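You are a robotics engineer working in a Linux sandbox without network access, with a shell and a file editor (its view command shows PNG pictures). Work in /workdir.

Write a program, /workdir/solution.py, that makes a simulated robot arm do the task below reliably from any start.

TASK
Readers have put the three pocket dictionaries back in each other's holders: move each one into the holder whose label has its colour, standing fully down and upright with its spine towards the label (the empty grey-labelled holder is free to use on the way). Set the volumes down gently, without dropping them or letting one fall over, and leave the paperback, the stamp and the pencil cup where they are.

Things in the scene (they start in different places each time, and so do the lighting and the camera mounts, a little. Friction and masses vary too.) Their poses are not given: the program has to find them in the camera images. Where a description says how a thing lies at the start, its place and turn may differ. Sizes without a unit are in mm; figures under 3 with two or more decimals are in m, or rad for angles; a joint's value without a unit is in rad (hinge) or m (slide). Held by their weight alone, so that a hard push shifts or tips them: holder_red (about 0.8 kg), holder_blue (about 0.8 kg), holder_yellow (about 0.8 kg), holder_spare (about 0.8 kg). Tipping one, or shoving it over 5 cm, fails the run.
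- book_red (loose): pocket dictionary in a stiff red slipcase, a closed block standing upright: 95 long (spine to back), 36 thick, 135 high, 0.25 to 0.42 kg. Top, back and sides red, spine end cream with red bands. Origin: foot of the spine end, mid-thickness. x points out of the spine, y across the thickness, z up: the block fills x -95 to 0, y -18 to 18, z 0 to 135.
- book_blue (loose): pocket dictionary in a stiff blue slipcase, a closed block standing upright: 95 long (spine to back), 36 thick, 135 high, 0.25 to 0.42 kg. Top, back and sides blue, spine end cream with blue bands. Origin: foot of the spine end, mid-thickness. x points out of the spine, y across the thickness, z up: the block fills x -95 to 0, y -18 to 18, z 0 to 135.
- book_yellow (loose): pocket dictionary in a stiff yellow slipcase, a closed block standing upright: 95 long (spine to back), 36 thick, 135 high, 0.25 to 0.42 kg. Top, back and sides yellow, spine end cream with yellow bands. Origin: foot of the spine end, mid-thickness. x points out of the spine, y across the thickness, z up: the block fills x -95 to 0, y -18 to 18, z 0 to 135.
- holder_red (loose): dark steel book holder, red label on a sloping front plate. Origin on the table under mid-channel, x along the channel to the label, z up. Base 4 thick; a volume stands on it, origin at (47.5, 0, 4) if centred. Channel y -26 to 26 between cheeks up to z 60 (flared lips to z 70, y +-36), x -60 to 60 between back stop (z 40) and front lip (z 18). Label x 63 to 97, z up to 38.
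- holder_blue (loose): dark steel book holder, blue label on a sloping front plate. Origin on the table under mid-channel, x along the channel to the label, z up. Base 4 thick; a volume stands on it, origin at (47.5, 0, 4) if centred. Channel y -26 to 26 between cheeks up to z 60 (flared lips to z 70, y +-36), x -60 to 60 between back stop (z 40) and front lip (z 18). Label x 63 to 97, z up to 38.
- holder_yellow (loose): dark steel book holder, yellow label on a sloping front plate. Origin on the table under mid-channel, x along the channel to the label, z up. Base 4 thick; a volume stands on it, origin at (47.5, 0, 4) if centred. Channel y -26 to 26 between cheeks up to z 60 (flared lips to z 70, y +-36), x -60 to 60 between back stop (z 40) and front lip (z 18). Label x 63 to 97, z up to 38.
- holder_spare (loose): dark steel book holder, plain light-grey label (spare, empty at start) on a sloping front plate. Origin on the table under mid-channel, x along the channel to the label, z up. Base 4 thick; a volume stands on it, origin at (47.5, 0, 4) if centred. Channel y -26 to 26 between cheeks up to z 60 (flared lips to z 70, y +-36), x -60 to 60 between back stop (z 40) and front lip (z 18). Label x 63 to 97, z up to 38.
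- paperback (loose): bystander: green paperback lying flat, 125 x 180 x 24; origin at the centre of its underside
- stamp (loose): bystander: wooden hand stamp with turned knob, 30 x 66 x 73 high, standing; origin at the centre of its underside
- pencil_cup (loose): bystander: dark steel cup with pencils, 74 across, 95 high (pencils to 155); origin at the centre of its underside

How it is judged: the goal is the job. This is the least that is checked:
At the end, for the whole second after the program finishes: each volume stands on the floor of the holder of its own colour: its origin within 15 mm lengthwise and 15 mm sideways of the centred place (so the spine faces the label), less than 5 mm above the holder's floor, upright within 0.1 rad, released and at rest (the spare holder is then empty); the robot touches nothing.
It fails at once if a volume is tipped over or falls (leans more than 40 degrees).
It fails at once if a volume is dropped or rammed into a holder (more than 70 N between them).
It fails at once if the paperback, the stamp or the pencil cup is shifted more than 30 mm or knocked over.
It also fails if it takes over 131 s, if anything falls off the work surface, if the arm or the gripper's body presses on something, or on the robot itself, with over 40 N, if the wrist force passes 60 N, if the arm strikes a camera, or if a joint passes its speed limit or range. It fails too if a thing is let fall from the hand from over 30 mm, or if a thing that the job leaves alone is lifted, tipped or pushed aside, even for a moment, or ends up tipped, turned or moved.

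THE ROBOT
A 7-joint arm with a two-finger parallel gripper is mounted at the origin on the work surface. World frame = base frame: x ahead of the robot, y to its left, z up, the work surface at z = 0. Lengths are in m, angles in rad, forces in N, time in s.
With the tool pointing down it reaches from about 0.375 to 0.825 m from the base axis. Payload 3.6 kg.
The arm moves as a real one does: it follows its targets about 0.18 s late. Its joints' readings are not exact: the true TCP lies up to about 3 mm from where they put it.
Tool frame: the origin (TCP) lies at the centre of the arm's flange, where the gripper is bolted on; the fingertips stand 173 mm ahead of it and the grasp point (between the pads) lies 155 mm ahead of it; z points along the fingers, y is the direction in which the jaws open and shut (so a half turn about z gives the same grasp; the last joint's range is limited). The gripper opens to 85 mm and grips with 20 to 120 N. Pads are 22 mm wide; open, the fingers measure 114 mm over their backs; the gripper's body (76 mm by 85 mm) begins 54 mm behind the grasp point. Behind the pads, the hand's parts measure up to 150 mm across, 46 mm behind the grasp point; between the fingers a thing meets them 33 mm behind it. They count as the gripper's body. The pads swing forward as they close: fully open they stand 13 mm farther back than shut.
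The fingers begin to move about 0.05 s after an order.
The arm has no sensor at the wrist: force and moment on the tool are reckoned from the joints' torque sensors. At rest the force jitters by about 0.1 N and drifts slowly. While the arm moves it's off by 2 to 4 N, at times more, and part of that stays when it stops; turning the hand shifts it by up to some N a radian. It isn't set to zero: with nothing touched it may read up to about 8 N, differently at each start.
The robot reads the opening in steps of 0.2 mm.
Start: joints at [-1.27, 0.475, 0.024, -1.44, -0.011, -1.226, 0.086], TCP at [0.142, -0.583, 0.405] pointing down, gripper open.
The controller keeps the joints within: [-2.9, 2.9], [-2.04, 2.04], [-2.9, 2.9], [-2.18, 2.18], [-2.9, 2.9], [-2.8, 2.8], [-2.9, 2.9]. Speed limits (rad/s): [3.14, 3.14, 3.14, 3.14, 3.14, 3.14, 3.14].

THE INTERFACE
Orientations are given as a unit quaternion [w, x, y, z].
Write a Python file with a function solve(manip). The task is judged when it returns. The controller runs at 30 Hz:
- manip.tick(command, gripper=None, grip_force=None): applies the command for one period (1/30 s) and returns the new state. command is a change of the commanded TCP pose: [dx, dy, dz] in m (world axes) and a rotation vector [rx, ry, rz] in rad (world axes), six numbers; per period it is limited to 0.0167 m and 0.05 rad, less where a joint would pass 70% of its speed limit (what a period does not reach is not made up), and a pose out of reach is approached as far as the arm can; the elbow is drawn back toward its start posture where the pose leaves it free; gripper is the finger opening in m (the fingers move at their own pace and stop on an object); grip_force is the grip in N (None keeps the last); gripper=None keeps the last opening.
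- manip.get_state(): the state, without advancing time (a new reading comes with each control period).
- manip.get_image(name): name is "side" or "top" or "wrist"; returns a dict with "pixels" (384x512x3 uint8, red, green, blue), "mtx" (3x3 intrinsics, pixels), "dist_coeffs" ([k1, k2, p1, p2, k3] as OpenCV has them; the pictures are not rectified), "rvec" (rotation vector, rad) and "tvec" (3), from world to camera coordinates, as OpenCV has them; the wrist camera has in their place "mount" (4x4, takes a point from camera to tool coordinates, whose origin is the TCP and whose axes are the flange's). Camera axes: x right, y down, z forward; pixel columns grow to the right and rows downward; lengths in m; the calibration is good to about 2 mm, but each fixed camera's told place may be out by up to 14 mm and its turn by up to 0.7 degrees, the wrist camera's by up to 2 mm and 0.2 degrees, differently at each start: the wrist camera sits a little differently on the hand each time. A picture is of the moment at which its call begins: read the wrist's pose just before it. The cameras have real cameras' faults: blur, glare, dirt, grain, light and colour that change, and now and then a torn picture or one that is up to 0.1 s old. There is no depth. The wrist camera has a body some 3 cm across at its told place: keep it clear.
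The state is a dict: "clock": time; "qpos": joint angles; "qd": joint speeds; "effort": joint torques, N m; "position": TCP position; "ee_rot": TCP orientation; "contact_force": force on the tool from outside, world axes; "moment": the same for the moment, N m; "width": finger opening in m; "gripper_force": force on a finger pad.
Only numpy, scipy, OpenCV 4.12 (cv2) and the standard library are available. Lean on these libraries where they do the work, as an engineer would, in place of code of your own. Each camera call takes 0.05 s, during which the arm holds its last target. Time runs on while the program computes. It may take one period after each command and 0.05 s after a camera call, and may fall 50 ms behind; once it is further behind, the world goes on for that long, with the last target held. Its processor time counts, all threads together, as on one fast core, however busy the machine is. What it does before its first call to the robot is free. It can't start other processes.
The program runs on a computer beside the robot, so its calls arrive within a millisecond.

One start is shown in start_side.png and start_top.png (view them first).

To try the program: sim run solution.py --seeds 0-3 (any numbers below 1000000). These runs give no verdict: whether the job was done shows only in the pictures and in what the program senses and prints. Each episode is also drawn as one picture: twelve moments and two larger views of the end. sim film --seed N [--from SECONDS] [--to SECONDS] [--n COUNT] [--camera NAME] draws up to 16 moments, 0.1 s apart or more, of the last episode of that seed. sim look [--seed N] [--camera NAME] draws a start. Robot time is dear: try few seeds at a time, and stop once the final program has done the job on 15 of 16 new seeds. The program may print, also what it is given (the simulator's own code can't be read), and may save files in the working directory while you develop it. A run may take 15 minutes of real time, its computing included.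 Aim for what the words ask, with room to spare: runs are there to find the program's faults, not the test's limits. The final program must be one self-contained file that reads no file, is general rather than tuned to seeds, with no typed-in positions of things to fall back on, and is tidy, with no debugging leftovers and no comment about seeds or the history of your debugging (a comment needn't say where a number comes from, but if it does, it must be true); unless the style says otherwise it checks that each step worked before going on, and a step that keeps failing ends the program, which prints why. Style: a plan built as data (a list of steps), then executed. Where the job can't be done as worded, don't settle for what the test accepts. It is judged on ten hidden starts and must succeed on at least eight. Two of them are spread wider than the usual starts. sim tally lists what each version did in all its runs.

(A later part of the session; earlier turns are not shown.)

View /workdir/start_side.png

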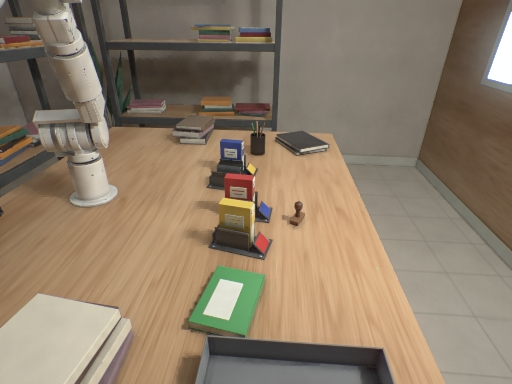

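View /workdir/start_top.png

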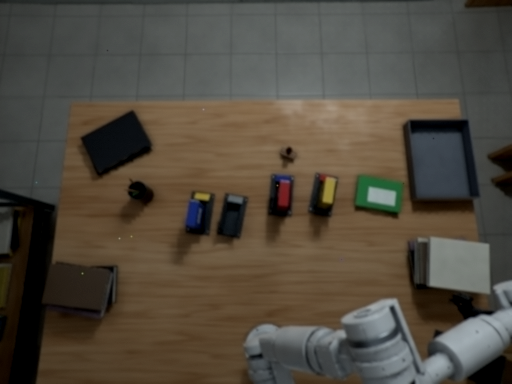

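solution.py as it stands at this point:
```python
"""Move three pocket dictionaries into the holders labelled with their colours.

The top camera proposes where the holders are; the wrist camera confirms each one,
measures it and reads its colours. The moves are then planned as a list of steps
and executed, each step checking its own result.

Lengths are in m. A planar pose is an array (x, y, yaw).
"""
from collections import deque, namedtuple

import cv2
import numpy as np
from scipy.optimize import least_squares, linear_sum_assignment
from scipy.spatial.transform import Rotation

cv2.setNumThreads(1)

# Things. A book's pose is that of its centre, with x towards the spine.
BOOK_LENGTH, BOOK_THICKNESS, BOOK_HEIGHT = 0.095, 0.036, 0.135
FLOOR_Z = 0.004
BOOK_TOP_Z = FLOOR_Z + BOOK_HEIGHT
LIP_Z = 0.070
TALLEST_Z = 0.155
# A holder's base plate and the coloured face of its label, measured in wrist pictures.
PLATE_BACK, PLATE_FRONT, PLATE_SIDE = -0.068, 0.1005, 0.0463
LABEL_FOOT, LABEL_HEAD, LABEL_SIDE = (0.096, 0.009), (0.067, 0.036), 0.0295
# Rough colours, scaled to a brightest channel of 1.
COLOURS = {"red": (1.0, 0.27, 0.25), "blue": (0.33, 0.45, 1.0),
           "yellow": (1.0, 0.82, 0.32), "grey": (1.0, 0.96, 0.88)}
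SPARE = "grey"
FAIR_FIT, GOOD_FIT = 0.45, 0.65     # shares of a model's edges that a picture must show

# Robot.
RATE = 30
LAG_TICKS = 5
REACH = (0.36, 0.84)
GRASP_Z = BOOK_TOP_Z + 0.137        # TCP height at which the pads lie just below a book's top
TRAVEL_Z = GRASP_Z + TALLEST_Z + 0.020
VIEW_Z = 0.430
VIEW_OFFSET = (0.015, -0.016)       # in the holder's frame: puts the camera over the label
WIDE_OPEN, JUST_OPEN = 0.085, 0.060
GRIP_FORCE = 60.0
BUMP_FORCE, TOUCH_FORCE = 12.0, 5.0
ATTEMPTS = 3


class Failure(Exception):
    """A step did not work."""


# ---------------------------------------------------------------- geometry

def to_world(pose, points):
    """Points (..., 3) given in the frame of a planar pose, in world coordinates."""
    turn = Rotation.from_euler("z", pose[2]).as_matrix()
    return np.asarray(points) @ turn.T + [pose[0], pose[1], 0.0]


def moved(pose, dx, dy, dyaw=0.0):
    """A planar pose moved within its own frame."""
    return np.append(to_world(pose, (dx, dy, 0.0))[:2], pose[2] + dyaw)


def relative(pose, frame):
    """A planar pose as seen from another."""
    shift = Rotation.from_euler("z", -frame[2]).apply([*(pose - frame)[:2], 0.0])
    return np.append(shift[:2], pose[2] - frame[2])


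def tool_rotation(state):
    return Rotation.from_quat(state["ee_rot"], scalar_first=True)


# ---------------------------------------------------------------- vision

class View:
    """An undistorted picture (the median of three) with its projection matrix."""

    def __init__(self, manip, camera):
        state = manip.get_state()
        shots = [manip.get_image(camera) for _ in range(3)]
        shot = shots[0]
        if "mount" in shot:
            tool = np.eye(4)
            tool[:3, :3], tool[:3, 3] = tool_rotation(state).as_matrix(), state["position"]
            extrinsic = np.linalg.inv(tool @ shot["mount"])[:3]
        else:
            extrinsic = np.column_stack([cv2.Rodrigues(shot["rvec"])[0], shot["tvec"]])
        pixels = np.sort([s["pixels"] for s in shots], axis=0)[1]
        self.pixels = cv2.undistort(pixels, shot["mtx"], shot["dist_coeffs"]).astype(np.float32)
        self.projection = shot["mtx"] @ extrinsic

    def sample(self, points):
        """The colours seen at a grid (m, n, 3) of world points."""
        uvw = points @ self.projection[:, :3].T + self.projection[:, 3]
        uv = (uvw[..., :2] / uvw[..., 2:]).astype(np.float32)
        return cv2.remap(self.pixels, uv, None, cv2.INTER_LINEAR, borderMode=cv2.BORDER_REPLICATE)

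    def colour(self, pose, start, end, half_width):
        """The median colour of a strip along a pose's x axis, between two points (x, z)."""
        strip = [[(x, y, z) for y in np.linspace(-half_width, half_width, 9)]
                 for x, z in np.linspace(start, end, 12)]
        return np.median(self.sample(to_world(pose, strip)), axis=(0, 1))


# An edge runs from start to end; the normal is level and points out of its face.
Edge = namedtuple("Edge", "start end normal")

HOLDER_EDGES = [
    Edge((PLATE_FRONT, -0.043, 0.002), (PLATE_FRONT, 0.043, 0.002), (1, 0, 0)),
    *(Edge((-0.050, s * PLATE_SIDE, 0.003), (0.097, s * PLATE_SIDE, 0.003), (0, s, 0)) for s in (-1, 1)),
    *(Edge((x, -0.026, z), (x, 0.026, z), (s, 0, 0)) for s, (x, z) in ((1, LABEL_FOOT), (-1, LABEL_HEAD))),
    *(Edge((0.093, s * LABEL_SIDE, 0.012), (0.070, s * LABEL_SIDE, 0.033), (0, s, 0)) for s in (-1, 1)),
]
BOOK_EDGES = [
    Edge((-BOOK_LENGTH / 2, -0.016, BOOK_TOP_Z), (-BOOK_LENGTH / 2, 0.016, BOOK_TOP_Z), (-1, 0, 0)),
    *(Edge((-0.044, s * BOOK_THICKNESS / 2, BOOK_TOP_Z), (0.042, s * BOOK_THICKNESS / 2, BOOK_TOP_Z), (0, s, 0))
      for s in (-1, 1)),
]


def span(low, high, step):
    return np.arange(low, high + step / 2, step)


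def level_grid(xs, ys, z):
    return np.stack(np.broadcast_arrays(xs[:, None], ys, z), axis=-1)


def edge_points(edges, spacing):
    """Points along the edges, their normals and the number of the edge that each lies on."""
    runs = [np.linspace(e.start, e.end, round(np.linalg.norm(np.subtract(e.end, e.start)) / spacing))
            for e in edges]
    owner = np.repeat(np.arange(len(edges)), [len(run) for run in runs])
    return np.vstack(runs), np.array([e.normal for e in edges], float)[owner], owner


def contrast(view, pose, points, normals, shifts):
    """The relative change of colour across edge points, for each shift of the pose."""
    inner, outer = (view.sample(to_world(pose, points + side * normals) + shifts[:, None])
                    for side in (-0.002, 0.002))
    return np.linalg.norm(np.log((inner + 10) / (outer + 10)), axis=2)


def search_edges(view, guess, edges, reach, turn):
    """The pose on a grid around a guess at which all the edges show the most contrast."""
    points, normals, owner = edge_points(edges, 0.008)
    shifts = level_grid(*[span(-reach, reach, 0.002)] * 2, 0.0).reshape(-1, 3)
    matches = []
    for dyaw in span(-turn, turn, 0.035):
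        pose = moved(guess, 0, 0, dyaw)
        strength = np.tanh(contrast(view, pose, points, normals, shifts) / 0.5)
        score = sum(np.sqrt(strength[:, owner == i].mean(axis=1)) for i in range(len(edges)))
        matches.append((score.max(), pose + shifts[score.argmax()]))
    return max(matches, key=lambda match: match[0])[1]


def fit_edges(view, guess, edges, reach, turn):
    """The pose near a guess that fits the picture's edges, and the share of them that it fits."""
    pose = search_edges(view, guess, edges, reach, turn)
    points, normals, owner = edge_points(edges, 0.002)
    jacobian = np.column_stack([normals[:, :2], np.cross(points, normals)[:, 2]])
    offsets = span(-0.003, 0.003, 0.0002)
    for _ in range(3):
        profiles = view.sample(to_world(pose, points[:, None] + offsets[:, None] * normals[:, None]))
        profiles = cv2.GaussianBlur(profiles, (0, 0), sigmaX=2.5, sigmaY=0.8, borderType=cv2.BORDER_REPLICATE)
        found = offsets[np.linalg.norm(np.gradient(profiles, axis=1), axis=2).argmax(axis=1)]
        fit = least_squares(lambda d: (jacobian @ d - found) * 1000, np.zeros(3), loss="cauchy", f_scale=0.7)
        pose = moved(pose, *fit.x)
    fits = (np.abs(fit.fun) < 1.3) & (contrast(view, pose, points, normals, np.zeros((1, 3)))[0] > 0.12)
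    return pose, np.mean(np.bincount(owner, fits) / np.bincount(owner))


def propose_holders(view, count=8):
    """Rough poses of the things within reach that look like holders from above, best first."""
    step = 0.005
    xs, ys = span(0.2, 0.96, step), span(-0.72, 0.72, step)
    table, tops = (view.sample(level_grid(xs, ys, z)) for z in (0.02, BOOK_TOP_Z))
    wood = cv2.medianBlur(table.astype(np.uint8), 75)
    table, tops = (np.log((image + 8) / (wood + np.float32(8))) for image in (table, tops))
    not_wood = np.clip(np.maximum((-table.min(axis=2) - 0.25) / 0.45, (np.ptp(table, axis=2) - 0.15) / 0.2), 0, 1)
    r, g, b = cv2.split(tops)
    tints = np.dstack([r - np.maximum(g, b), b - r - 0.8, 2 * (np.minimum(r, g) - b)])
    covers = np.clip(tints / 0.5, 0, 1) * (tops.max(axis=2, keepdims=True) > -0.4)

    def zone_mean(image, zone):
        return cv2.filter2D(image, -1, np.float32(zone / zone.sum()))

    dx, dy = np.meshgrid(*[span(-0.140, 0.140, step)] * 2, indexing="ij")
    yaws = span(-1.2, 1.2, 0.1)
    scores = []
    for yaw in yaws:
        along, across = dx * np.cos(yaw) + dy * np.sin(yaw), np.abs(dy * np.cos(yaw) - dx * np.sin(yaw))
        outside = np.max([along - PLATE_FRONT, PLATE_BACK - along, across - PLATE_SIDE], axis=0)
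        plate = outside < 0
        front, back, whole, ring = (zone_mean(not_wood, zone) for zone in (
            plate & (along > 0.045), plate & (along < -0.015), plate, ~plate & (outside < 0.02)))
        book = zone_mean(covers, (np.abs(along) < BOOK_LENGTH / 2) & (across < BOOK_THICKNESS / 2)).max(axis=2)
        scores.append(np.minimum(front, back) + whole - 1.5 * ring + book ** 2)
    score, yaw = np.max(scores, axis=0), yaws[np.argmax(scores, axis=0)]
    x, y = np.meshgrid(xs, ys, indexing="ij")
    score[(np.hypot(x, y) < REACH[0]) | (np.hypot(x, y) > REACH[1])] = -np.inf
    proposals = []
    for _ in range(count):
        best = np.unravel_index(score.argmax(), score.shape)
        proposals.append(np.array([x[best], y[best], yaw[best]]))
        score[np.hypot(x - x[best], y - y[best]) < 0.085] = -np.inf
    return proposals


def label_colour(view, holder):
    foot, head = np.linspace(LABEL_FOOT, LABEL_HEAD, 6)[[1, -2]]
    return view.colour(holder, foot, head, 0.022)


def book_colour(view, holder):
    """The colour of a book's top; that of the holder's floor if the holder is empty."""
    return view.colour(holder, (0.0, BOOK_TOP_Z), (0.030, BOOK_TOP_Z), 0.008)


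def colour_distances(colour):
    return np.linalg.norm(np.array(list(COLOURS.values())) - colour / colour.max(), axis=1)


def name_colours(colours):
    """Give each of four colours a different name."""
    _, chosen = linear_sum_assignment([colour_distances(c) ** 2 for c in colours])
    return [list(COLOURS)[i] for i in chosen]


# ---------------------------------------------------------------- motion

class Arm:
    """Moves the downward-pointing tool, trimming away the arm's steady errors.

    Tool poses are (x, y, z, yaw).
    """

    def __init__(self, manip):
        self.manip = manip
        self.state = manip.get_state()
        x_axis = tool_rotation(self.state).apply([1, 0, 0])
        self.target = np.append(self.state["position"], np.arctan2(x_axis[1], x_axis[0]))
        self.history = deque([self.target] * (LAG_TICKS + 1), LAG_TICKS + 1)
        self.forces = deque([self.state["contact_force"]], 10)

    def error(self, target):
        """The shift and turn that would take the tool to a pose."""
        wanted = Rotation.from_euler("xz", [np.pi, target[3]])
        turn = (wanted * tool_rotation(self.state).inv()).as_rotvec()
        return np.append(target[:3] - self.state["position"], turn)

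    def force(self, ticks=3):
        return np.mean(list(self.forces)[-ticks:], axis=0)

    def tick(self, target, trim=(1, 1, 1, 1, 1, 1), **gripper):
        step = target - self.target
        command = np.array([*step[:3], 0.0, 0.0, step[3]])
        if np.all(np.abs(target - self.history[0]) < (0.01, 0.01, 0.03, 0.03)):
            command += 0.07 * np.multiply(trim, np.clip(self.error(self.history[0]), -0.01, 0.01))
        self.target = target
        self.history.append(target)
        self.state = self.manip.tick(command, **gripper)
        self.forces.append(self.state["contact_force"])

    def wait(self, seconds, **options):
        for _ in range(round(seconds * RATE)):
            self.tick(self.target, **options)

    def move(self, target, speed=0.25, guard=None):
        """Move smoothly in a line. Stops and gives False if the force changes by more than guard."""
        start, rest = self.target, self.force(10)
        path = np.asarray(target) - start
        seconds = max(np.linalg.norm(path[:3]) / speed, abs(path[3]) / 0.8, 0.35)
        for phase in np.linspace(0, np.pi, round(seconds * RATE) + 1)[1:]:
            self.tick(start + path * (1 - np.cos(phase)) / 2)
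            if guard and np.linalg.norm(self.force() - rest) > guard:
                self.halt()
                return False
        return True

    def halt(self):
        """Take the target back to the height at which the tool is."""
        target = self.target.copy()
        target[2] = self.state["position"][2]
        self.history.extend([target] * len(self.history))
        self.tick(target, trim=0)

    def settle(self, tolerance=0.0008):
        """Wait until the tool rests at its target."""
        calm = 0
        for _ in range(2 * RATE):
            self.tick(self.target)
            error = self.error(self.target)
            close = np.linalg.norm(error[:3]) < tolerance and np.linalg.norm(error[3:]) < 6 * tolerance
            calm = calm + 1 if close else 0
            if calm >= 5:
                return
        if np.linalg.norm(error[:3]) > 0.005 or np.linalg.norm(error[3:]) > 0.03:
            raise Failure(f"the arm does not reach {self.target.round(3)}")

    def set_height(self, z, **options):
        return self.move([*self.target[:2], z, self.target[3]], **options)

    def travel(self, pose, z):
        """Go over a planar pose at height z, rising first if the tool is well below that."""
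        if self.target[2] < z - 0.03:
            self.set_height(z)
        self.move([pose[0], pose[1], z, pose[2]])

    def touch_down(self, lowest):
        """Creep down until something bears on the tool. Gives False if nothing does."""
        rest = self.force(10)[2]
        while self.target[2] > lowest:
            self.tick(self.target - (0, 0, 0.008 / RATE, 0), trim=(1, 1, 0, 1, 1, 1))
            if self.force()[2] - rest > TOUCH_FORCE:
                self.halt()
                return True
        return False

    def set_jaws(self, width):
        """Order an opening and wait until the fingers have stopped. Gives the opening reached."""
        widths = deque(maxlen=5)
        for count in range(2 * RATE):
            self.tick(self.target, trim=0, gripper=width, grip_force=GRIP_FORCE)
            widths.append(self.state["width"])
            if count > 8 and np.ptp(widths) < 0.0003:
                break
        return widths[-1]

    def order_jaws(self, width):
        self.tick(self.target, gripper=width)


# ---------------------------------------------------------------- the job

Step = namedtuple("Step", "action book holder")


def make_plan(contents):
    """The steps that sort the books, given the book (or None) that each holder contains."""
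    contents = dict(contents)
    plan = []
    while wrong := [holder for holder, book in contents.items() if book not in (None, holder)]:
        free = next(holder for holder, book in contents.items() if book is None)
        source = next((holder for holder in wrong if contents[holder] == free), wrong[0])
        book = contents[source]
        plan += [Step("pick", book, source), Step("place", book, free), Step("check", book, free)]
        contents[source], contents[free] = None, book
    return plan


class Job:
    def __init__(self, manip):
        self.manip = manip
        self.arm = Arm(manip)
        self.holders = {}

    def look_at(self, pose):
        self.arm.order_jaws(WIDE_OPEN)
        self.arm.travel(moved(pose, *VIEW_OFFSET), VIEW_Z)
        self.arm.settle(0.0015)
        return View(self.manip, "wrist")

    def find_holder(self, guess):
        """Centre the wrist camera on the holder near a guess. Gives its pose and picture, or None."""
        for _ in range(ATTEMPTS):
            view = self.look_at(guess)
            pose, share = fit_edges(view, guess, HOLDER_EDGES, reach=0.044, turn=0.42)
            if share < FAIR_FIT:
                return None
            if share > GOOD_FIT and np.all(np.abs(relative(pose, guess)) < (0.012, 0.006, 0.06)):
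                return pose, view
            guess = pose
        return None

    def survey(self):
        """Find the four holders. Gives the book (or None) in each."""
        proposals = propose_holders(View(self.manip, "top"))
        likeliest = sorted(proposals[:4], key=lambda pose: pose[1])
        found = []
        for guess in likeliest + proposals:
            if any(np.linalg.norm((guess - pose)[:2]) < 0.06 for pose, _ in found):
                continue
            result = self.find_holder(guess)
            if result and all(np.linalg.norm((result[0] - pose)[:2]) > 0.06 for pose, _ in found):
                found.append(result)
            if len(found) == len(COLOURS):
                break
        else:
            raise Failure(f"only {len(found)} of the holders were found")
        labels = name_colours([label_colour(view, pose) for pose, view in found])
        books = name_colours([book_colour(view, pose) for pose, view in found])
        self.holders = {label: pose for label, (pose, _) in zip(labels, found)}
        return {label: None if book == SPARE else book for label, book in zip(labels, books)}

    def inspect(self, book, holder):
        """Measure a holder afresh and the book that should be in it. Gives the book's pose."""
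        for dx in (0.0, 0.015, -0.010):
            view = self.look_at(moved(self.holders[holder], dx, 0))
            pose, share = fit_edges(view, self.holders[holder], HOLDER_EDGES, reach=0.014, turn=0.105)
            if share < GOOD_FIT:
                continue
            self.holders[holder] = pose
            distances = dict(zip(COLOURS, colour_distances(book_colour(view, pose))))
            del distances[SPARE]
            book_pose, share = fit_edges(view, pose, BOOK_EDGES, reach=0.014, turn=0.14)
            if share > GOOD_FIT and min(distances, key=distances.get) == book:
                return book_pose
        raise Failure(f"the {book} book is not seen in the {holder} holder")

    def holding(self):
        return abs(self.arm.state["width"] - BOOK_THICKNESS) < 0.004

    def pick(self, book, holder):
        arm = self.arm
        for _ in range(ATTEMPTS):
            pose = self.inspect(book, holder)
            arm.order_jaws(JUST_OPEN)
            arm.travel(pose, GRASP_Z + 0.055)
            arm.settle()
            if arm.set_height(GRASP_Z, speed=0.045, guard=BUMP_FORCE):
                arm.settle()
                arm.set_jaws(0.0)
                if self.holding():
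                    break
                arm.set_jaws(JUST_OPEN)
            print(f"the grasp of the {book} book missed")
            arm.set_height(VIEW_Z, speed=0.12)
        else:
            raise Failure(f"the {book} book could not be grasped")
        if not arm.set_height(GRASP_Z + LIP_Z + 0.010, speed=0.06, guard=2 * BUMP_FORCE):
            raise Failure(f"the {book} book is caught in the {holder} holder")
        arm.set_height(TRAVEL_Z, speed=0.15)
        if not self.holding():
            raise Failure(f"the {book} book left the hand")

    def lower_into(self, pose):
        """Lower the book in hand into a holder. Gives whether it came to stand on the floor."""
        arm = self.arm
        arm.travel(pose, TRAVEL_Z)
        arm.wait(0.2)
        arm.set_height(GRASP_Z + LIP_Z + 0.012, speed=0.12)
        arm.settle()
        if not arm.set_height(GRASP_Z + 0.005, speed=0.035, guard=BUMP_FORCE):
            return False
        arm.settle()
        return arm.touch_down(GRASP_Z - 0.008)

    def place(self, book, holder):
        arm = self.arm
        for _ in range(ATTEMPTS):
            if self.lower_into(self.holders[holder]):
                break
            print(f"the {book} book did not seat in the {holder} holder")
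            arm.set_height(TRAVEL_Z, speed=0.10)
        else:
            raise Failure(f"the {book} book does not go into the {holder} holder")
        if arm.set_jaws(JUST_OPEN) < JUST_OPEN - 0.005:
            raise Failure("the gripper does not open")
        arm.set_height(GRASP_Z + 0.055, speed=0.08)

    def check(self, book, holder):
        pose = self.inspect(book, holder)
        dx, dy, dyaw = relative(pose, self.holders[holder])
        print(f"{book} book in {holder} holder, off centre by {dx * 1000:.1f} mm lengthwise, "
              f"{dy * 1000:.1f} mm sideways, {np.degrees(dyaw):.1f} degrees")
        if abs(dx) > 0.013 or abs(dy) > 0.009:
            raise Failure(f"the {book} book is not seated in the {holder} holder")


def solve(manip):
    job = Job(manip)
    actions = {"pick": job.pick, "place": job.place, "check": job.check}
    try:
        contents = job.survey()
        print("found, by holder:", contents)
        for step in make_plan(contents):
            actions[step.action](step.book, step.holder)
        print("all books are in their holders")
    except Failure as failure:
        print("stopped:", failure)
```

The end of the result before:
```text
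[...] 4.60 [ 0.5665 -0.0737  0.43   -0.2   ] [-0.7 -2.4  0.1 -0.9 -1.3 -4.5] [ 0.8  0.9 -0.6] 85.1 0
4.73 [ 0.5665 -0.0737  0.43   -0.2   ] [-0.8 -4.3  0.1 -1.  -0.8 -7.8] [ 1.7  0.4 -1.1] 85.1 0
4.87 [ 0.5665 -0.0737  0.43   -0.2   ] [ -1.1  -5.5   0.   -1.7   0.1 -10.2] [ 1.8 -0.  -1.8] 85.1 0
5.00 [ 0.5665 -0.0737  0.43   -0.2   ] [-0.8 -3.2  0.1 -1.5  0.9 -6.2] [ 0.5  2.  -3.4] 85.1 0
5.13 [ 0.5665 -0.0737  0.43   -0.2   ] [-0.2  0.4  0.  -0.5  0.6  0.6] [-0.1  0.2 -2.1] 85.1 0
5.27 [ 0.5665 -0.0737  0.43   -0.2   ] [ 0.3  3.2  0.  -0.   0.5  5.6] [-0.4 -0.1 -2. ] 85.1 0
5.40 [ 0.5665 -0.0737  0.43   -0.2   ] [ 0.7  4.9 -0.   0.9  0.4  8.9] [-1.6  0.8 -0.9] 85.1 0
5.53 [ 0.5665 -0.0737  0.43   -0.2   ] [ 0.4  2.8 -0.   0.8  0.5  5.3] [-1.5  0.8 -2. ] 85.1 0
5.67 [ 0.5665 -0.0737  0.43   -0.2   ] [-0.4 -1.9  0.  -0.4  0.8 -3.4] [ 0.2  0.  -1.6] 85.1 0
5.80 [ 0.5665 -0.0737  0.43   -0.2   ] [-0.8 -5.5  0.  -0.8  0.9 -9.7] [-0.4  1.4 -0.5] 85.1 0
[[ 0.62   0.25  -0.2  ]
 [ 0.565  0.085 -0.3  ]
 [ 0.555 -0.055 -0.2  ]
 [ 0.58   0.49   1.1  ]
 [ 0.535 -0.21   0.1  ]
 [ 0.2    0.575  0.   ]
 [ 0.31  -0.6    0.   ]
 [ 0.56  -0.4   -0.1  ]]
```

```bash
cd /workdir; cat > t6.py <<'E'
import pickle,glob,sys,numpy as np
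np.set_printoptions(precision=4,suppress=True,linewidth=200)
R=pickle.load(open(sorted(glob.glob('d/r_*'))[-1],'rb'))
c=0
for i,(s,t,e) in enumerate(R['ticks']):
    if s['clock']>3.6:
        c+=.07*e[1]*1000
        if i%2==0: print('%.2f trim %.1f pos %.1f'%(s['clock'],c,-e[1]*1000),s['qpos'],s['effort'][:3].round(2))
D,log=pickle.load(open(sorted(glob.glob('d/p_*'))[1],'rb'))
for l in log[92:112:2]+log[225:245:2]+log[262:285:2]: print(round(l['clock'],2),l['position'],l['qpos'],l['effort'][:3].round(2))
E
python3 t6.py
```

```text
3.67 trim -0.3 pos 1.8 [-0.3242  0.3317  0.3375 -1.5914 -0.1181 -1.2364  0.2724] [  2.36 -22.64   1.74]
3.73 trim -0.5 pos 1.3 [-0.3111  0.3412  0.3371 -1.578  -0.1203 -1.2414  0.2709] [  1.91 -23.3   -2.35]
3.80 trim -0.6 pos 1.2 [-0.2998  0.3489  0.3354 -1.5672 -0.1211 -1.2453  0.2689] [  1.02 -22.56  -2.89]
3.87 trim -0.7 pos 0.3 [-0.2908  0.3547  0.3307 -1.559  -0.1212 -1.2481  0.2666] [  1.66 -23.62  -2.41]
3.93 trim -0.7 pos -0.5 [-0.2836  0.359   0.3244 -1.5529 -0.1212 -1.2499  0.2639] [  1.96 -23.29  -2.19]
4.00 trim -0.6 pos -0.9 [-0.2775  0.3621  0.3168 -1.5484 -0.1208 -1.251   0.261 ] [  1.97 -23.86  -2.25]
4.07 trim -0.3 pos -1.8 [-0.2719  0.3644  0.3075 -1.545  -0.1182 -1.2516  0.2581] [  1.97 -23.79  -2.39]
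4.13 trim 0.0 pos -3.0 [-0.2682  0.3661  0.2998 -1.5423 -0.1153 -1.2521  0.2553] [  2.79 -23.33  -1.74]
4.20 trim 0.5 pos -3.8 [-0.2653  0.3674  0.2937 -1.54   -0.1123 -1.2522  0.2525] [  2.58 -22.63  -1.84]
4.27 trim 1.1 pos -4.4 [-0.2621  0.3684  0.2876 -1.5382 -0.1093 -1.2522  0.2499] [  2.45 -23.36  -2.11]
4.33 trim 1.7 pos -4.0 [-0.2567  0.3693  0.2812 -1.5366 -0.1067 -1.2522  0.2474] [  2.9  -24.22  -2.05]
4.40 trim 2.1 pos -2.0 [-0.2495  0.3698  0.2757 -1.5353 -0.1037 -1.2522  0.245 ] [  1.34 -23.51  -3.14]
4.47 trim 2.2 pos -0.3 [-0.2423  0.3704  0.2698 -1.5342 -0.1012 -1.2522  0.2427] [  1.42 -23.67  -2.96]
4.53 trim 2.1 pos 1.2 [-0.2354  0.3708  0.2638 -1.5331 -0.0988 -1.2522  0.2405] [  1.96 -22.45  -2.39]
4.60 trim 1.8 pos 2.4 [-0.2288  0.3713  0.2578 -1.5321 -0.0966 -1.2522  0.2384] [  1.82 -23.27  -2.66]
4.67 trim 1.3 pos 3.5 [-0.2226  0.3718  0.2517 -1.5311 -0.0944 -1.2521  0.2364] [  2.21 -23.63  -2.38]
4.73 trim 0.8 pos 4.3 [-0.2167  0.3723  0.2456 -1.5301 -0.0923 -1.2515  0.2344] [  2.07 -23.93  -2.61]
4.80 trim 0.1 pos 5.0 [-0.2112  0.3728  0.2395 -1.5291 -0.0902 -1.251   0.2324] [  2.09 -24.59  -2.67]
4.87 trim -0.7 pos 5.5 [-0.2078  0.3733  0.2359 -1.528  -0.0882 -1.2507  0.2305] [  2.22 -24.32  -2.59]
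4.93 trim -1.5 pos 5.4 [-0.205   0.3739  0.2316 -1.527  -0.0859 -1.2499  0.2286] [  1.01 -23.99  -3.64]
5.00 trim -2.0 pos 3.2 [-0.2033  0.3745  0.2243 -1.526  -0.0843 -1.2499  0.2267] [  1.58 -24.91  -3.11]
5.07 trim -2.2 pos 1.3 [-0.2018  0.3751  0.2176 -1.525  -0.0824 -1.2499  0.2249] [  2.34 -24.37  -2.56]
5.13 trim -2.2 pos -0.4 [-0.2003  0.3757  0.2114 -1.524  -0.0806 -1.2499  0.2232] [  2.63 -24.19  -2.37]
5.20 trim -2.0 pos -1.9 [-0.1987  0.3762  0.2056 -1.5231 -0.0789 -1.2499  0.2216] [  2.65 -23.68  -2.33]
5.27 trim -1.6 pos -3.2 [-0.197   0.3768  0.2003 -1.5221 -0.0772 -1.2499  0.22  ] [  2.79 -24.04  -2.28]
5.33 trim -1.0 pos -4.2 [-0.1952  0.3773  0.1953 -1.5212 -0.0756 -1.2499  0.2185] [  2.45 -23.79  -2.53]
5.40 trim -0.4 pos -4.9 [-0.1918  0.3779  0.1892 -1.5204 -0.0741 -1.2499  0.217 ] [  2.64 -23.41  -2.23]
5.47 trim 0.3 pos -4.4 [-0.1871  0.3784  0.1838 -1.5195 -0.0726 -1.2499  0.2156] [  3.34 -23.54  -1.9 ]
5.53 trim 0.7 pos -2.8 [-0.1821  0.3789  0.1808 -1.5187 -0.071  -1.2499  0.2142] [  2.69 -23.96  -2.41]
5.60 trim 0.9 pos -0.4 [-0.177   0.3794  0.1795 -1.5178 -0.0693 -1.2498  0.2128] [  2.35 -24.81  -3.38]
5.67 trim 0.7 pos 1.9 [-0.1702  0.3799  0.1756 -1.517  -0.0679 -1.2499  0.2114] [  2.32 -24.11  -2.79]
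5.73 trim 0.2 pos 4.0 [-0.1636  0.3804  0.1714 -1.5162 -0.0665 -1.2499  0.2101] [  3.17 -24.01  -2.15]
5.80 trim -0.5 pos 5.5 [-0.1584  0.3809  0.1679 -1.5154 -0.0647 -1.2499  0.2087] [ -0.11 -22.84  -4.72]
3.2 [ 0.6021 -0.2622  0.48  ] [-0.5257  0.519   0.3216 -1.1753 -0.1588 -1.469  -0.1765] [ -4.2  -31.98  -1.25]
3.27 [ 0.61   -0.2554  0.48  ] [-0.5109  0.5294  0.3249 -1.1588 -0.1648 -1.4767 -0.1846] [  1.03 -32.37   1.66]
3.33 [ 0.6149 -0.2515  0.4801] [-0.5012  0.5364  0.325  -1.1473 -0.1675 -1.4818 -0.1907] [  1.19 -33.52  -1.17]
3.4 [ 0.6177 -0.2493  0.4802] [-0.4949  0.5404  0.3238 -1.1403 -0.1678 -1.4847 -0.1951] [ -0.26 -33.44  -3.74]
3.47 [ 0.6186 -0.2491  0.4804] [-0.4908  0.5427  0.3194 -1.1359 -0.1678 -1.4864 -0.1983] [  2.06 -32.33  -2.15]
3.53 [ 0.6187 -0.2499  0.4806] [-0.4876  0.544   0.3131 -1.1331 -0.1673 -1.4871 -0.2009] [  2.97 -31.98  -1.62]
3.6 [ 0.6183 -0.2511  0.4806] [-0.4846  0.5449  0.3052 -1.1311 -0.1645 -1.4876 -0.2032] [  2.17 -31.17  -2.22]
3.67 [ 0.6178 -0.2523  0.4806] [-0.4831  0.5456  0.2993 -1.1295 -0.1617 -1.4881 -0.2052] [  2.77 -31.79  -1.88]
3.73 [ 0.6175 -0.2532  0.4806] [-0.482   0.5463  0.2947 -1.1282 -0.1589 -1.4881 -0.2071] [  2.62 -32.01  -2.03]
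3.85 [ 0.6171 -0.2544  0.4805] [-0.4798  0.5472  0.2875 -1.1262 -0.1546 -1.4881 -0.21  ] [  2.02 -30.6   -2.32]
7.78 [0.6028 0.197  0.3822] [ 0.3068  0.5439  0.1324 -1.3844 -0.0792 -1.2292  0.4584] [  0.01 -54.67  -2.09]
7.85 [0.6017 0.1973 0.3808] [ 0.3075  0.5425  0.1322 -1.3904 -0.0771 -1.2219  0.4561] [  3.52 -53.35  -3.04]
7.92 [0.6006 0.1997 0.3802] [ 0.3108  0.5414  0.1325 -1.3935 -0.0753 -1.2166  0.4546] [  2.77 -54.14  -3.3 ]
7.98 [0.5996 0.2016 0.3803] [ 0.3158  0.5406  0.1299 -1.395  -0.0741 -1.2142  0.4534] [  3.22 -52.26  -2.69]
8.05 [0.5986 0.2034 0.3804] [ 0.3207  0.5401  0.1273 -1.3957 -0.0729 -1.2134  0.4524] [  1.55 -52.75  -3.98]
8.17 [0.5986 0.2025 0.3805] [ 0.3222  0.5398  0.123  -1.3959 -0.071  -1.2126  0.451 ] [  2.37 -52.67  -3.33]
8.23 [0.5988 0.2016 0.3805] [ 0.322   0.5398  0.121  -1.3959 -0.0701 -1.2124  0.4499] [ -0.35 -54.15  -3.77]
8.3 [0.5987 0.2006 0.3804] [ 0.3218  0.5391  0.1189 -1.3975 -0.0688 -1.2102  0.4463] [ -5.67 -54.37  -4.9 ]
8.37 [0.5984 0.1968 0.3803] [ 0.3175  0.5366  0.1164 -1.4018 -0.0664 -1.2078  0.4373] [ -7.38 -53.47  -6.01]
8.43 [0.5985 0.1875 0.3803] [ 0.3067  0.5322  0.1115 -1.4094 -0.0637 -1.2048  0.4215] [ -5.98 -54.36  -5.3 ]
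9.07 [0.5987 0.0058 0.3809] [ 0.0594  0.4885  0.043  -1.4837 -0.0303 -1.1745  0.1234] [ -1.07 -50.38  -3.16]
9.13 [0.5987 0.0007 0.3808] [ 0.0513  0.4884  0.0421 -1.4841 -0.0289 -1.1734  0.1119] [  0.36 -50.2   -1.86]
9.2 [ 0.5988 -0.      0.3806] [ 0.0481  0.4884  0.0443 -1.4842 -0.028  -1.1726  0.1056] [  0.1  -49.86  -1.89]
9.27 [0.5992 0.0018 0.3805] [ 0.0496  0.4884  0.0459 -1.4842 -0.027  -1.1706  0.1022] [ -1.16 -49.71  -4.29]
9.33 [0.5992 0.0032 0.3805] [ 0.0526  0.4884  0.0449 -1.4842 -0.0266 -1.1698  0.1005] [ -0.1  -48.15  -3.95]
9.4 [0.5991 0.0044 0.3805] [ 0.0555  0.4884  0.0437 -1.4842 -0.0263 -1.1698  0.0995] [ -0.99 -47.27  -4.01]
9.47 [0.5991 0.0038 0.3805] [ 0.0551  0.4884  0.0428 -1.4842 -0.0258 -1.1695  0.0989] [ -2.17 -46.1   -3.48]
9.58 [0.599  0.0018 0.3806] [ 0.0532  0.4884  0.0408 -1.4842 -0.0255 -1.1695  0.0984] [ -2.64 -44.22  -3.73]
9.65 [0.5989 0.0009 0.3807] [ 0.0522  0.4884  0.0402 -1.4842 -0.0252 -1.1695  0.0977] [ -3.17 -42.56  -4.05]
9.72 [ 0.5988 -0.      0.3807] [ 0.0513  0.4884  0.0393 -1.4842 -0.0247 -1.1695  0.0944] [ -3.52 -40.92  -4.31]
9.78 [ 0.5989 -0.0037  0.3806] [ 0.0453  0.4884  0.0389 -1.4842 -0.0235 -1.1686  0.0855] [ -7.84 -37.9   -6.88]
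9.85 [ 0.5985 -0.0132  0.3807] [ 0.0313  0.4884  0.0362 -1.4842 -0.0227 -1.1689  0.0696] [ -6.19 -32.4   -5.77]
```

```bash
cd /workdir; cat > probe.py <<'E'
import numpy as np, pickle, time
from scipy.spatial.transform import Rotation as R
def rot(s): return R.from_quat(s['ee_rot'],scalar_first=True)
def down(y): return R.from_euler('z',y)*R.from_euler('x',np.pi)
def solve(m):
    s=m.get_state(); P=[s['position'].copy(),rot(s)]
    log=[]
    def go(p,r,T,w8):
        p=np.array(p); d=p-P[0]; w=(r*P[1].inv()).as_rotvec(); c=P[0].copy()
        u=np.diff((1-np.cos(np.linspace(0,np.pi,int(T*30)+1)))/2)
        for k in list(u)+[0]*int(w8*30): c=c+d*k; log.append((m.tick(np.r_[d*k,w*k]),c))
        P[:]=p,r
    r=down(-.2)
    go([.567,-.074,.43],r,2.7,5)
    go([.567,-.071,.43],r,.1,1.5)
    go([.567,-.074,.43],r,.1,1.5)
    go([.570,-.074,.43],r,.1,1.2)
    go([.55,.25,.45],r,1.6,.3)
    go([.55,.25,.36],r,.8,.6)
    go([.55,.25,.33],r,1.5,1.5)
    go([.55,.25,.452],r,.8,0)
    go([.76,.345,.452],r,3,.5)
    pickle.dump(log,open('d/id.pkl','wb'))
E
sim run probe.py --seeds 2; cat > plot.py <<'E'
import cv2,numpy as np
def plot(t,series,name='m.png',W=1700,H=230):
    rows=[]
    for lab,Y,lim in series:
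        im=np.full((H,W,3),255,np.uint8); Y=np.array(Y).reshape(len(t),-1)
        lo,hi=lim or (Y.min(),Y.max())
        X=(t-t[0])/(t[-1]-t[0])*(W-1)
        for s in range(int(t[0])+1,int(t[-1])+1):
            x=int((s-t[0])/(t[-1]-t[0])*(W-1)); cv2.line(im,(x,0),(x,H),(230,)*3); cv2.putText(im,str(s),(x,H-3),0,.35,(0,0,0))
        for f in (0,.25,.5,.75): cv2.line(im,(0,int(H*f)),(W,int(H*f)),(200,)*3 if f else (0,0,0))
        for y,c in zip(Y.T,[(0,0,255),(0,150,0),(255,0,0),(0,0,0)]):
            cv2.polylines(im,[np.c_[X,np.clip((hi-y)/(hi-lo),0,1)*(H-1)].astype('i4')],False,c,1,cv2.LINE_AA)
        cv2.putText(im,f'{lab} [{lo:.3g},{hi:.3g}]',(5,15),0,.5,(0,0,0)); rows.append(im)
    cv2.imwrite(name,np.vstack(rows))
E
cat > t7.py <<'E'
import pickle,numpy as np
from plot import plot
L=pickle.load(open('d/id.pkl','rb'))
g=lambda k:np.array([s[k] for s,c in L]); C=np.array([c for s,c in L]); Cd=np.vstack([C[:1]]*5+[C[:-5]])
plot(g('clock'),[('err',(g('position')-Cd)*1e3,(-8,8)),('cmd',C,None),('q1 q3',g('qpos')[:,[0,2]],(-.4,.6)),('qd',g('qd')[:,:4],(-.2,.2)),('F',g('contact_force'),(-8,8))])
print(L[-1]); 
for s,c in L[-100::10]: print(np.hypot(*c[:2]),np.hypot(*s['position'][:2]),s['qpos'][3])
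E
python3 t7.py
```

View /workdir/m.png

```text
seed 2: ran (24.1 s)
  peaks (forces smoothed over 0.04 s; joint_speed as a share of its limit): {'wrist_N': 1.66, 'joint_speed': 0.68}
seed 2 drawn, picture: /workdir/pics/film_5_2.png
1 run
({'clock': 22.8, 'qpos': array([ 0.27313085,  1.07664215,  1.42081733, -0.29398221, -1.27862097,
       -2.01019252,  0.80007516]), 'qd': array([ 0.01840099,  0.00137323,  0.02846838, -0.01758168, -0.0183956 ,
       -0.00836338,  0.00204786]), 'effort': array([  2.15320059, -48.54225853,   4.81961303,   0.23237476,
        -1.86523387,  -0.85377411,   0.12856454]), 'position': array([0.75359938, 0.33735243, 0.44836229]), 'ee_rot': array([ 0.00393511,  0.99464998, -0.10316529, -0.00358485]), 'contact_force': array([ 0.0568424 ,  0.35968387, -1.45800056]), 'moment': array([ 0.08786275, -0.03501113,  0.00198753]), 'gripper_force': 0.0, 'width': 0.08543999999999999}, array([0.76 , 0.345, 0.452]))
0.6066706592196327 0.6040310907032035 -1.3541606267013684
0.6216638629136398 0.6108832723702244 -1.324022990298749
0.6484450586091297 0.6327528564338177 -1.2563677105533104
0.6837840420351537 0.6641337588687243 -1.1483381632027696
0.7234184121417747 0.70197296213992 -1.0020293172304504
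0.7625676789040772 0.7419917718799818 -0.8189398811032116
0.7965098614207429 0.7795343207095023 -0.5955292763710667
0.8211510294187853 0.810365630290447 -0.2792820271620913
0.8335190925214621 0.8225485124609702 -0.20865093147562713
0.8346406412342977 0.8260113184783792 -0.2805761103610395
```

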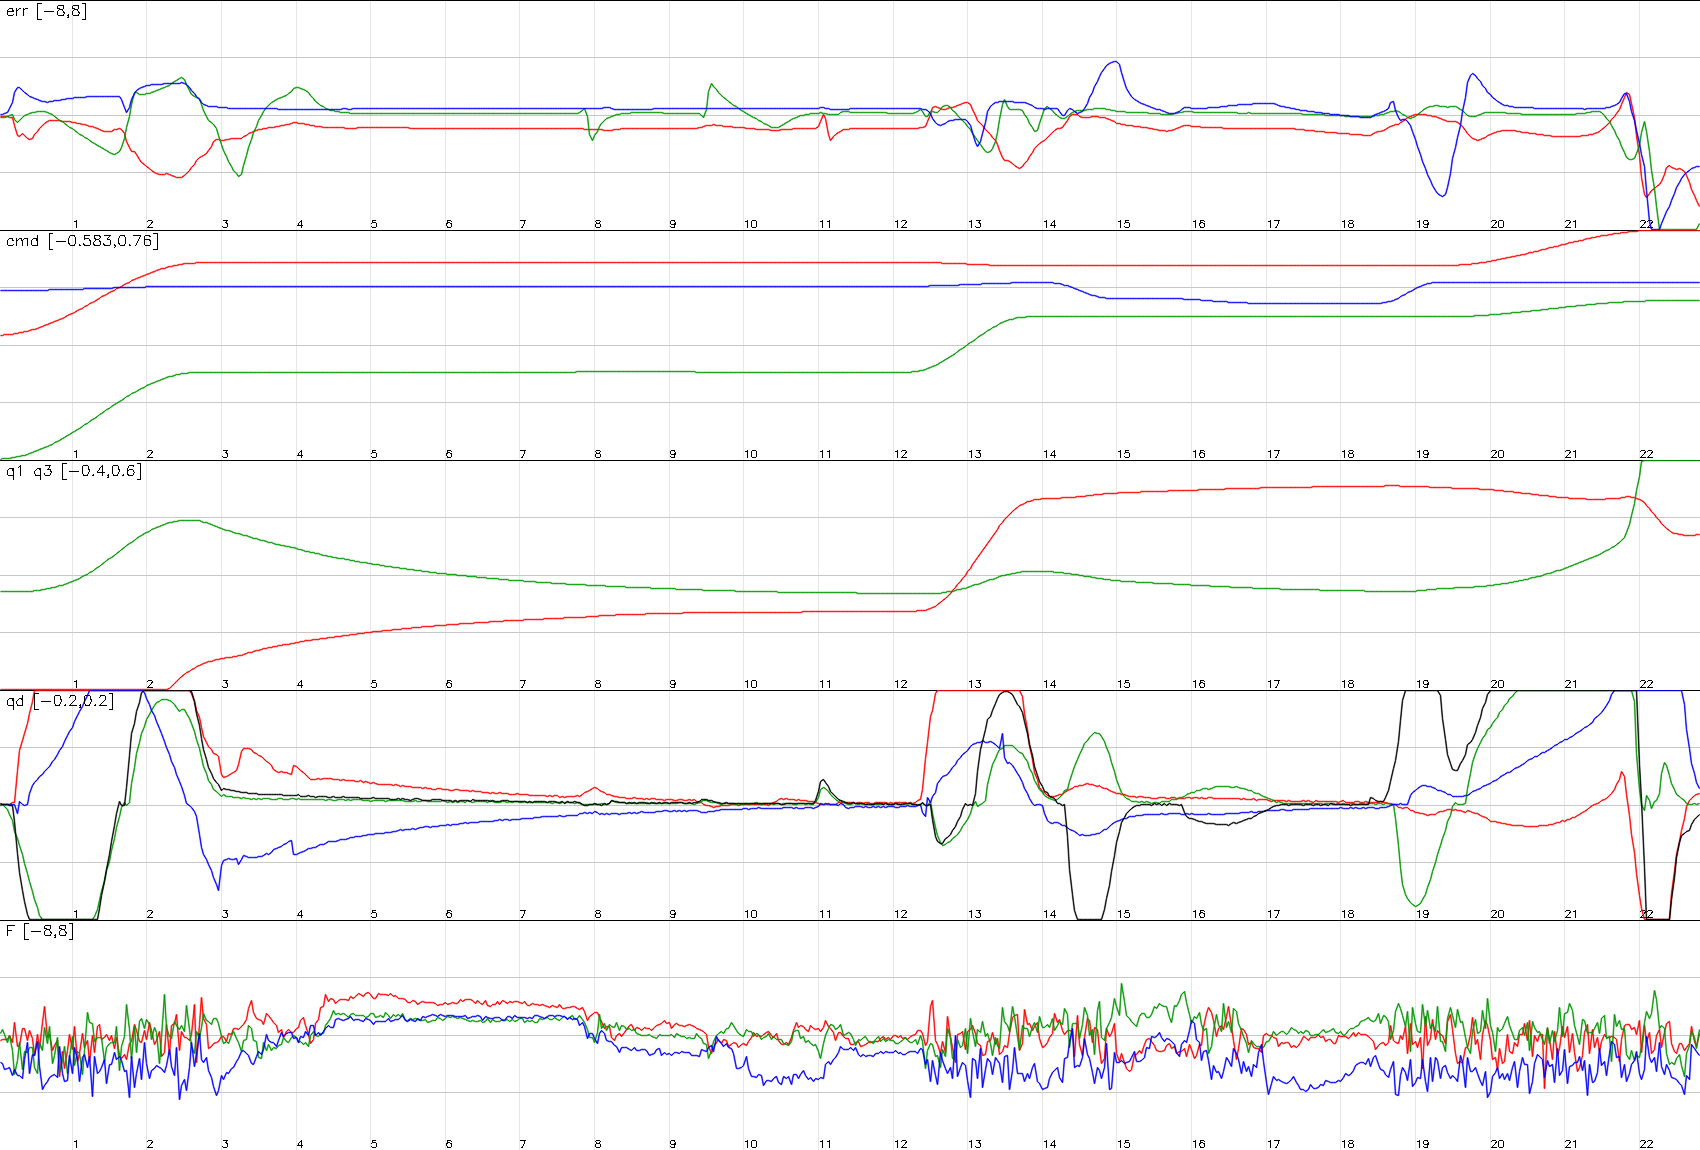

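```bash
cd /workdir; python3 - <<'E'
s=open('solution.py').read()
a=s.index('class Arm:'); b=s.index('    def set_height')
s=s[:a]+'''class Arm:
    """Moves the downward-pointing tool. Tool poses are (x, y, z, yaw)."""

    def __init__(self, manip):
        self.manip = manip
        self.state = manip.get_state()
        x_axis = tool_rotation(self.state).apply([1, 0, 0])
        self.target = np.append(self.state["position"], np.arctan2(x_axis[1], x_axis[0]))
        self.forces = deque([self.state["contact_force"]], 10)

    def error(self):
        """The shift and turn that would take the tool to its target."""
        wanted = Rotation.from_euler("xz", [np.pi, self.target[3]])
        turn = (wanted * tool_rotation(self.state).inv()).as_rotvec()
        return np.append(self.target[:3] - self.state["position"], turn)

    def force(self, ticks=3):
        return np.mean(list(self.forces)[-ticks:], axis=0)

    def tick(self, target, correction=0.0, **gripper):
        step = target - self.target
        self.target = target
        self.state = self.manip.tick(np.array([*step[:3], 0.0, 0.0, step[3]]) + correction, **gripper)
        self.forces.append(self.state["contact_force"])

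    def move(self, target, speed=0.28, guard=None):
        """Move smoothly in a line. Stops and gives False if the force changes by more than guard."""
        start, rest = self.target, self.force(10)
        path = np.asarray(target) - start
        seconds = max(np.linalg.norm(path[:3]) / speed, abs(path[3]) / 0.8, 0.35)
        for phase in np.linspace(0, np.pi, round(seconds * RATE) + 1)[1:]:
            self.tick(start + path * (1 - np.cos(phase)) / 2)
            if guard and np.linalg.norm(self.force() - rest) > guard:
                self.halt()
                return False
        return True

    def halt(self):
        """Take the target back to the height at which the tool is."""
        self.tick(np.array([*self.target[:2], self.state["position"][2], self.target[3]]))

    def settle(self, tolerance=0.0015):
        """Wait until the tool rests at its target, correcting an error that persists."""
        errors = []
        for _ in range(4 * RATE):
            self.tick(self.target)
            errors.append(self.error() * (1, 1, 1, 0.2, 0.2, 0.2))
            if len(errors) >= 6 and np.ptp(errors[-6:], axis=0).max() < tolerance / 3:
                if np.abs(errors[-1]).max() < tolerance:
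                    return
                if len(errors) >= 18 and np.ptp(errors[-18:], axis=0).max() < tolerance / 2:
                    self.tick(self.target, correction=self.error())
                    errors.clear()
        if np.linalg.norm(self.error()[:3]) > 0.005 or np.linalg.norm(self.error()[3:]) > 0.03:
            raise Failure(f"the arm does not reach {self.target.round(3)}")

'''+s[b:]
s=s.replace(', trim=(1, 1, 0, 1, 1, 1))',')').replace('trim=0, ','').replace('LAG_TICKS = 5\n','').replace('REACH = (0.36, 0.84)','REACH = (0.36, 0.79)').replace('        arm.wait(0.2)\n','').replace('self.arm.settle(0.0015)','self.arm.settle(0.003)')
s=s.replace('''        state = manip.get_state()
        shots = [manip.get_image(camera) for _ in range(3)]
        shot = shots[0]
''','''        states, shots = zip(*[(manip.get_state(), manip.get_image(camera)) for _ in range(3)])
        state, shot = states[1], shots[1]
''')
open('solution.py','w').write(s)
E
sed -i 's/self.error(self.history\[0\])/self.error()/' rec.txt
cat solution.py rec.txt > dev.py; sim run dev.py --seeds 2
cat > pl.py <<'E'
import pickle,glob,sys,numpy as np
from plot import plot
R=pickle.load(open(sorted(glob.glob('d/r_*'))[int(sys.argv[1])],'rb'))
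a,b=float(sys.argv[2]),float(sys.argv[3])
L=[x for x in R['ticks'] if a<=x[0]['clock']<=b]
g=lambda k:np.array([x[0][k] for x in L]); E=np.array([x[2] for x in L])
plot(g('clock'),[('err',E[:,:3]*1e3,(-6,6)),('rot',E[:,3:],(-.02,.02)),('z',g('position')[:,2],(.26,.46)),('w',g('width'),(.03,.09)),('F',g('contact_force'),(-20,20))])
E
python3 pl.py -1 0 200
```

View /workdir/m.png

```text
seed 2: ran (81.38 s, 3.67 s of it while the program computed)
  peaks (forces smoothed over 0.04 s; joint_speed as a share of its limit): {'wrist_N': 10.33, 'joint_speed': 0.48}
  printed:
      fit hold 5.2 [ 0.5484 -0.0508 -0.2357] 0.96
      fit hold 6.7 [ 0.5531  0.0875 -0.2597] 0.9
      fit hold 7.9 [ 0.5531  0.0876 -0.2598] 0.9
      fit hold 9.6 [ 0.6064  0.2507 -0.2033] 1.0
      fit hold 11.3 [ 0.6065  0.2506 -0.2039] 0.98
      fit hold 15.2 [0.5353 0.4463 1.1762] 0.32
      fit hold 16.3 [0.5356 0.4468 1.1916] 0.33
      fit hold 19.7 [ 0.5281 -0.2104  0.1339] 0.91
    found, by holder: {'red': 'yellow', 'blue': 'red', 'yellow': 'blue', 'grey': None}
      fit hold 21.2 [ 0.549  -0.0508 -0.2345] 0.95
      fit book 21.2 [ 0.5441 -0.0541 -0.2179] 1.0
      fit hold 34.5 [ 0.5279 -0.2097  0.1257] 1.0
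      fit book 34.5 [ 0.5289 -0.2102  0.1322] 1.0
    yellow book in grey holder, off centre by 0.9 mm lengthwise, -0.7 mm sideways, 0.4 degrees
      fit hold 36.2 [ 0.5533  0.0877 -0.2588] 0.93
      fit book 36.2 [ 0.5517  0.0853 -0.2562] 1.0
      fit hold 49.2 [ 0.5488 -0.051  -0.2313] 0.92
      fit book 49.2 [ 0.5501 -0.0505 -0.2296] 0.97
    red book in red holder, off centre by 1.2 mm lengthwise, 0.7 mm sideways, 0.1 degrees
      fit hold 50.9 [ 0.6067  0.2508 -0.2043] 0.98
      fit book 50.9 [ 0.6092  0.2485 -0.2042] 0.98
      fit hold 63.9 [ 0.5535  0.0879 -0.2615] 0.99
      fit book 63.9 [ 0.554   0.088  -0.2555] 0.96
    blue book in blue holder, off centre by 0.5 mm lengthwise, 0.2 mm sideways, 0.3 degrees
      fit hold 65.6 [ 0.5277 -0.2098  0.1281] 0.98
      fit book 65.6 [ 0.5289 -0.2102  0.1346] 1.0
      fit hold 79.8 [ 0.6067  0.2508 -0.2026] 0.98
      fit book 79.8 [ 0.6053  0.2511 -0.2073] 0.99
    yellow book in yellow holder, off centre by -1.4 mm lengthwise, 0.1 mm sideways, -0.3 degrees
    all books are in their holders
seed 2 drawn, picture: /workdir/pics/film_6_2.png
1 run
```

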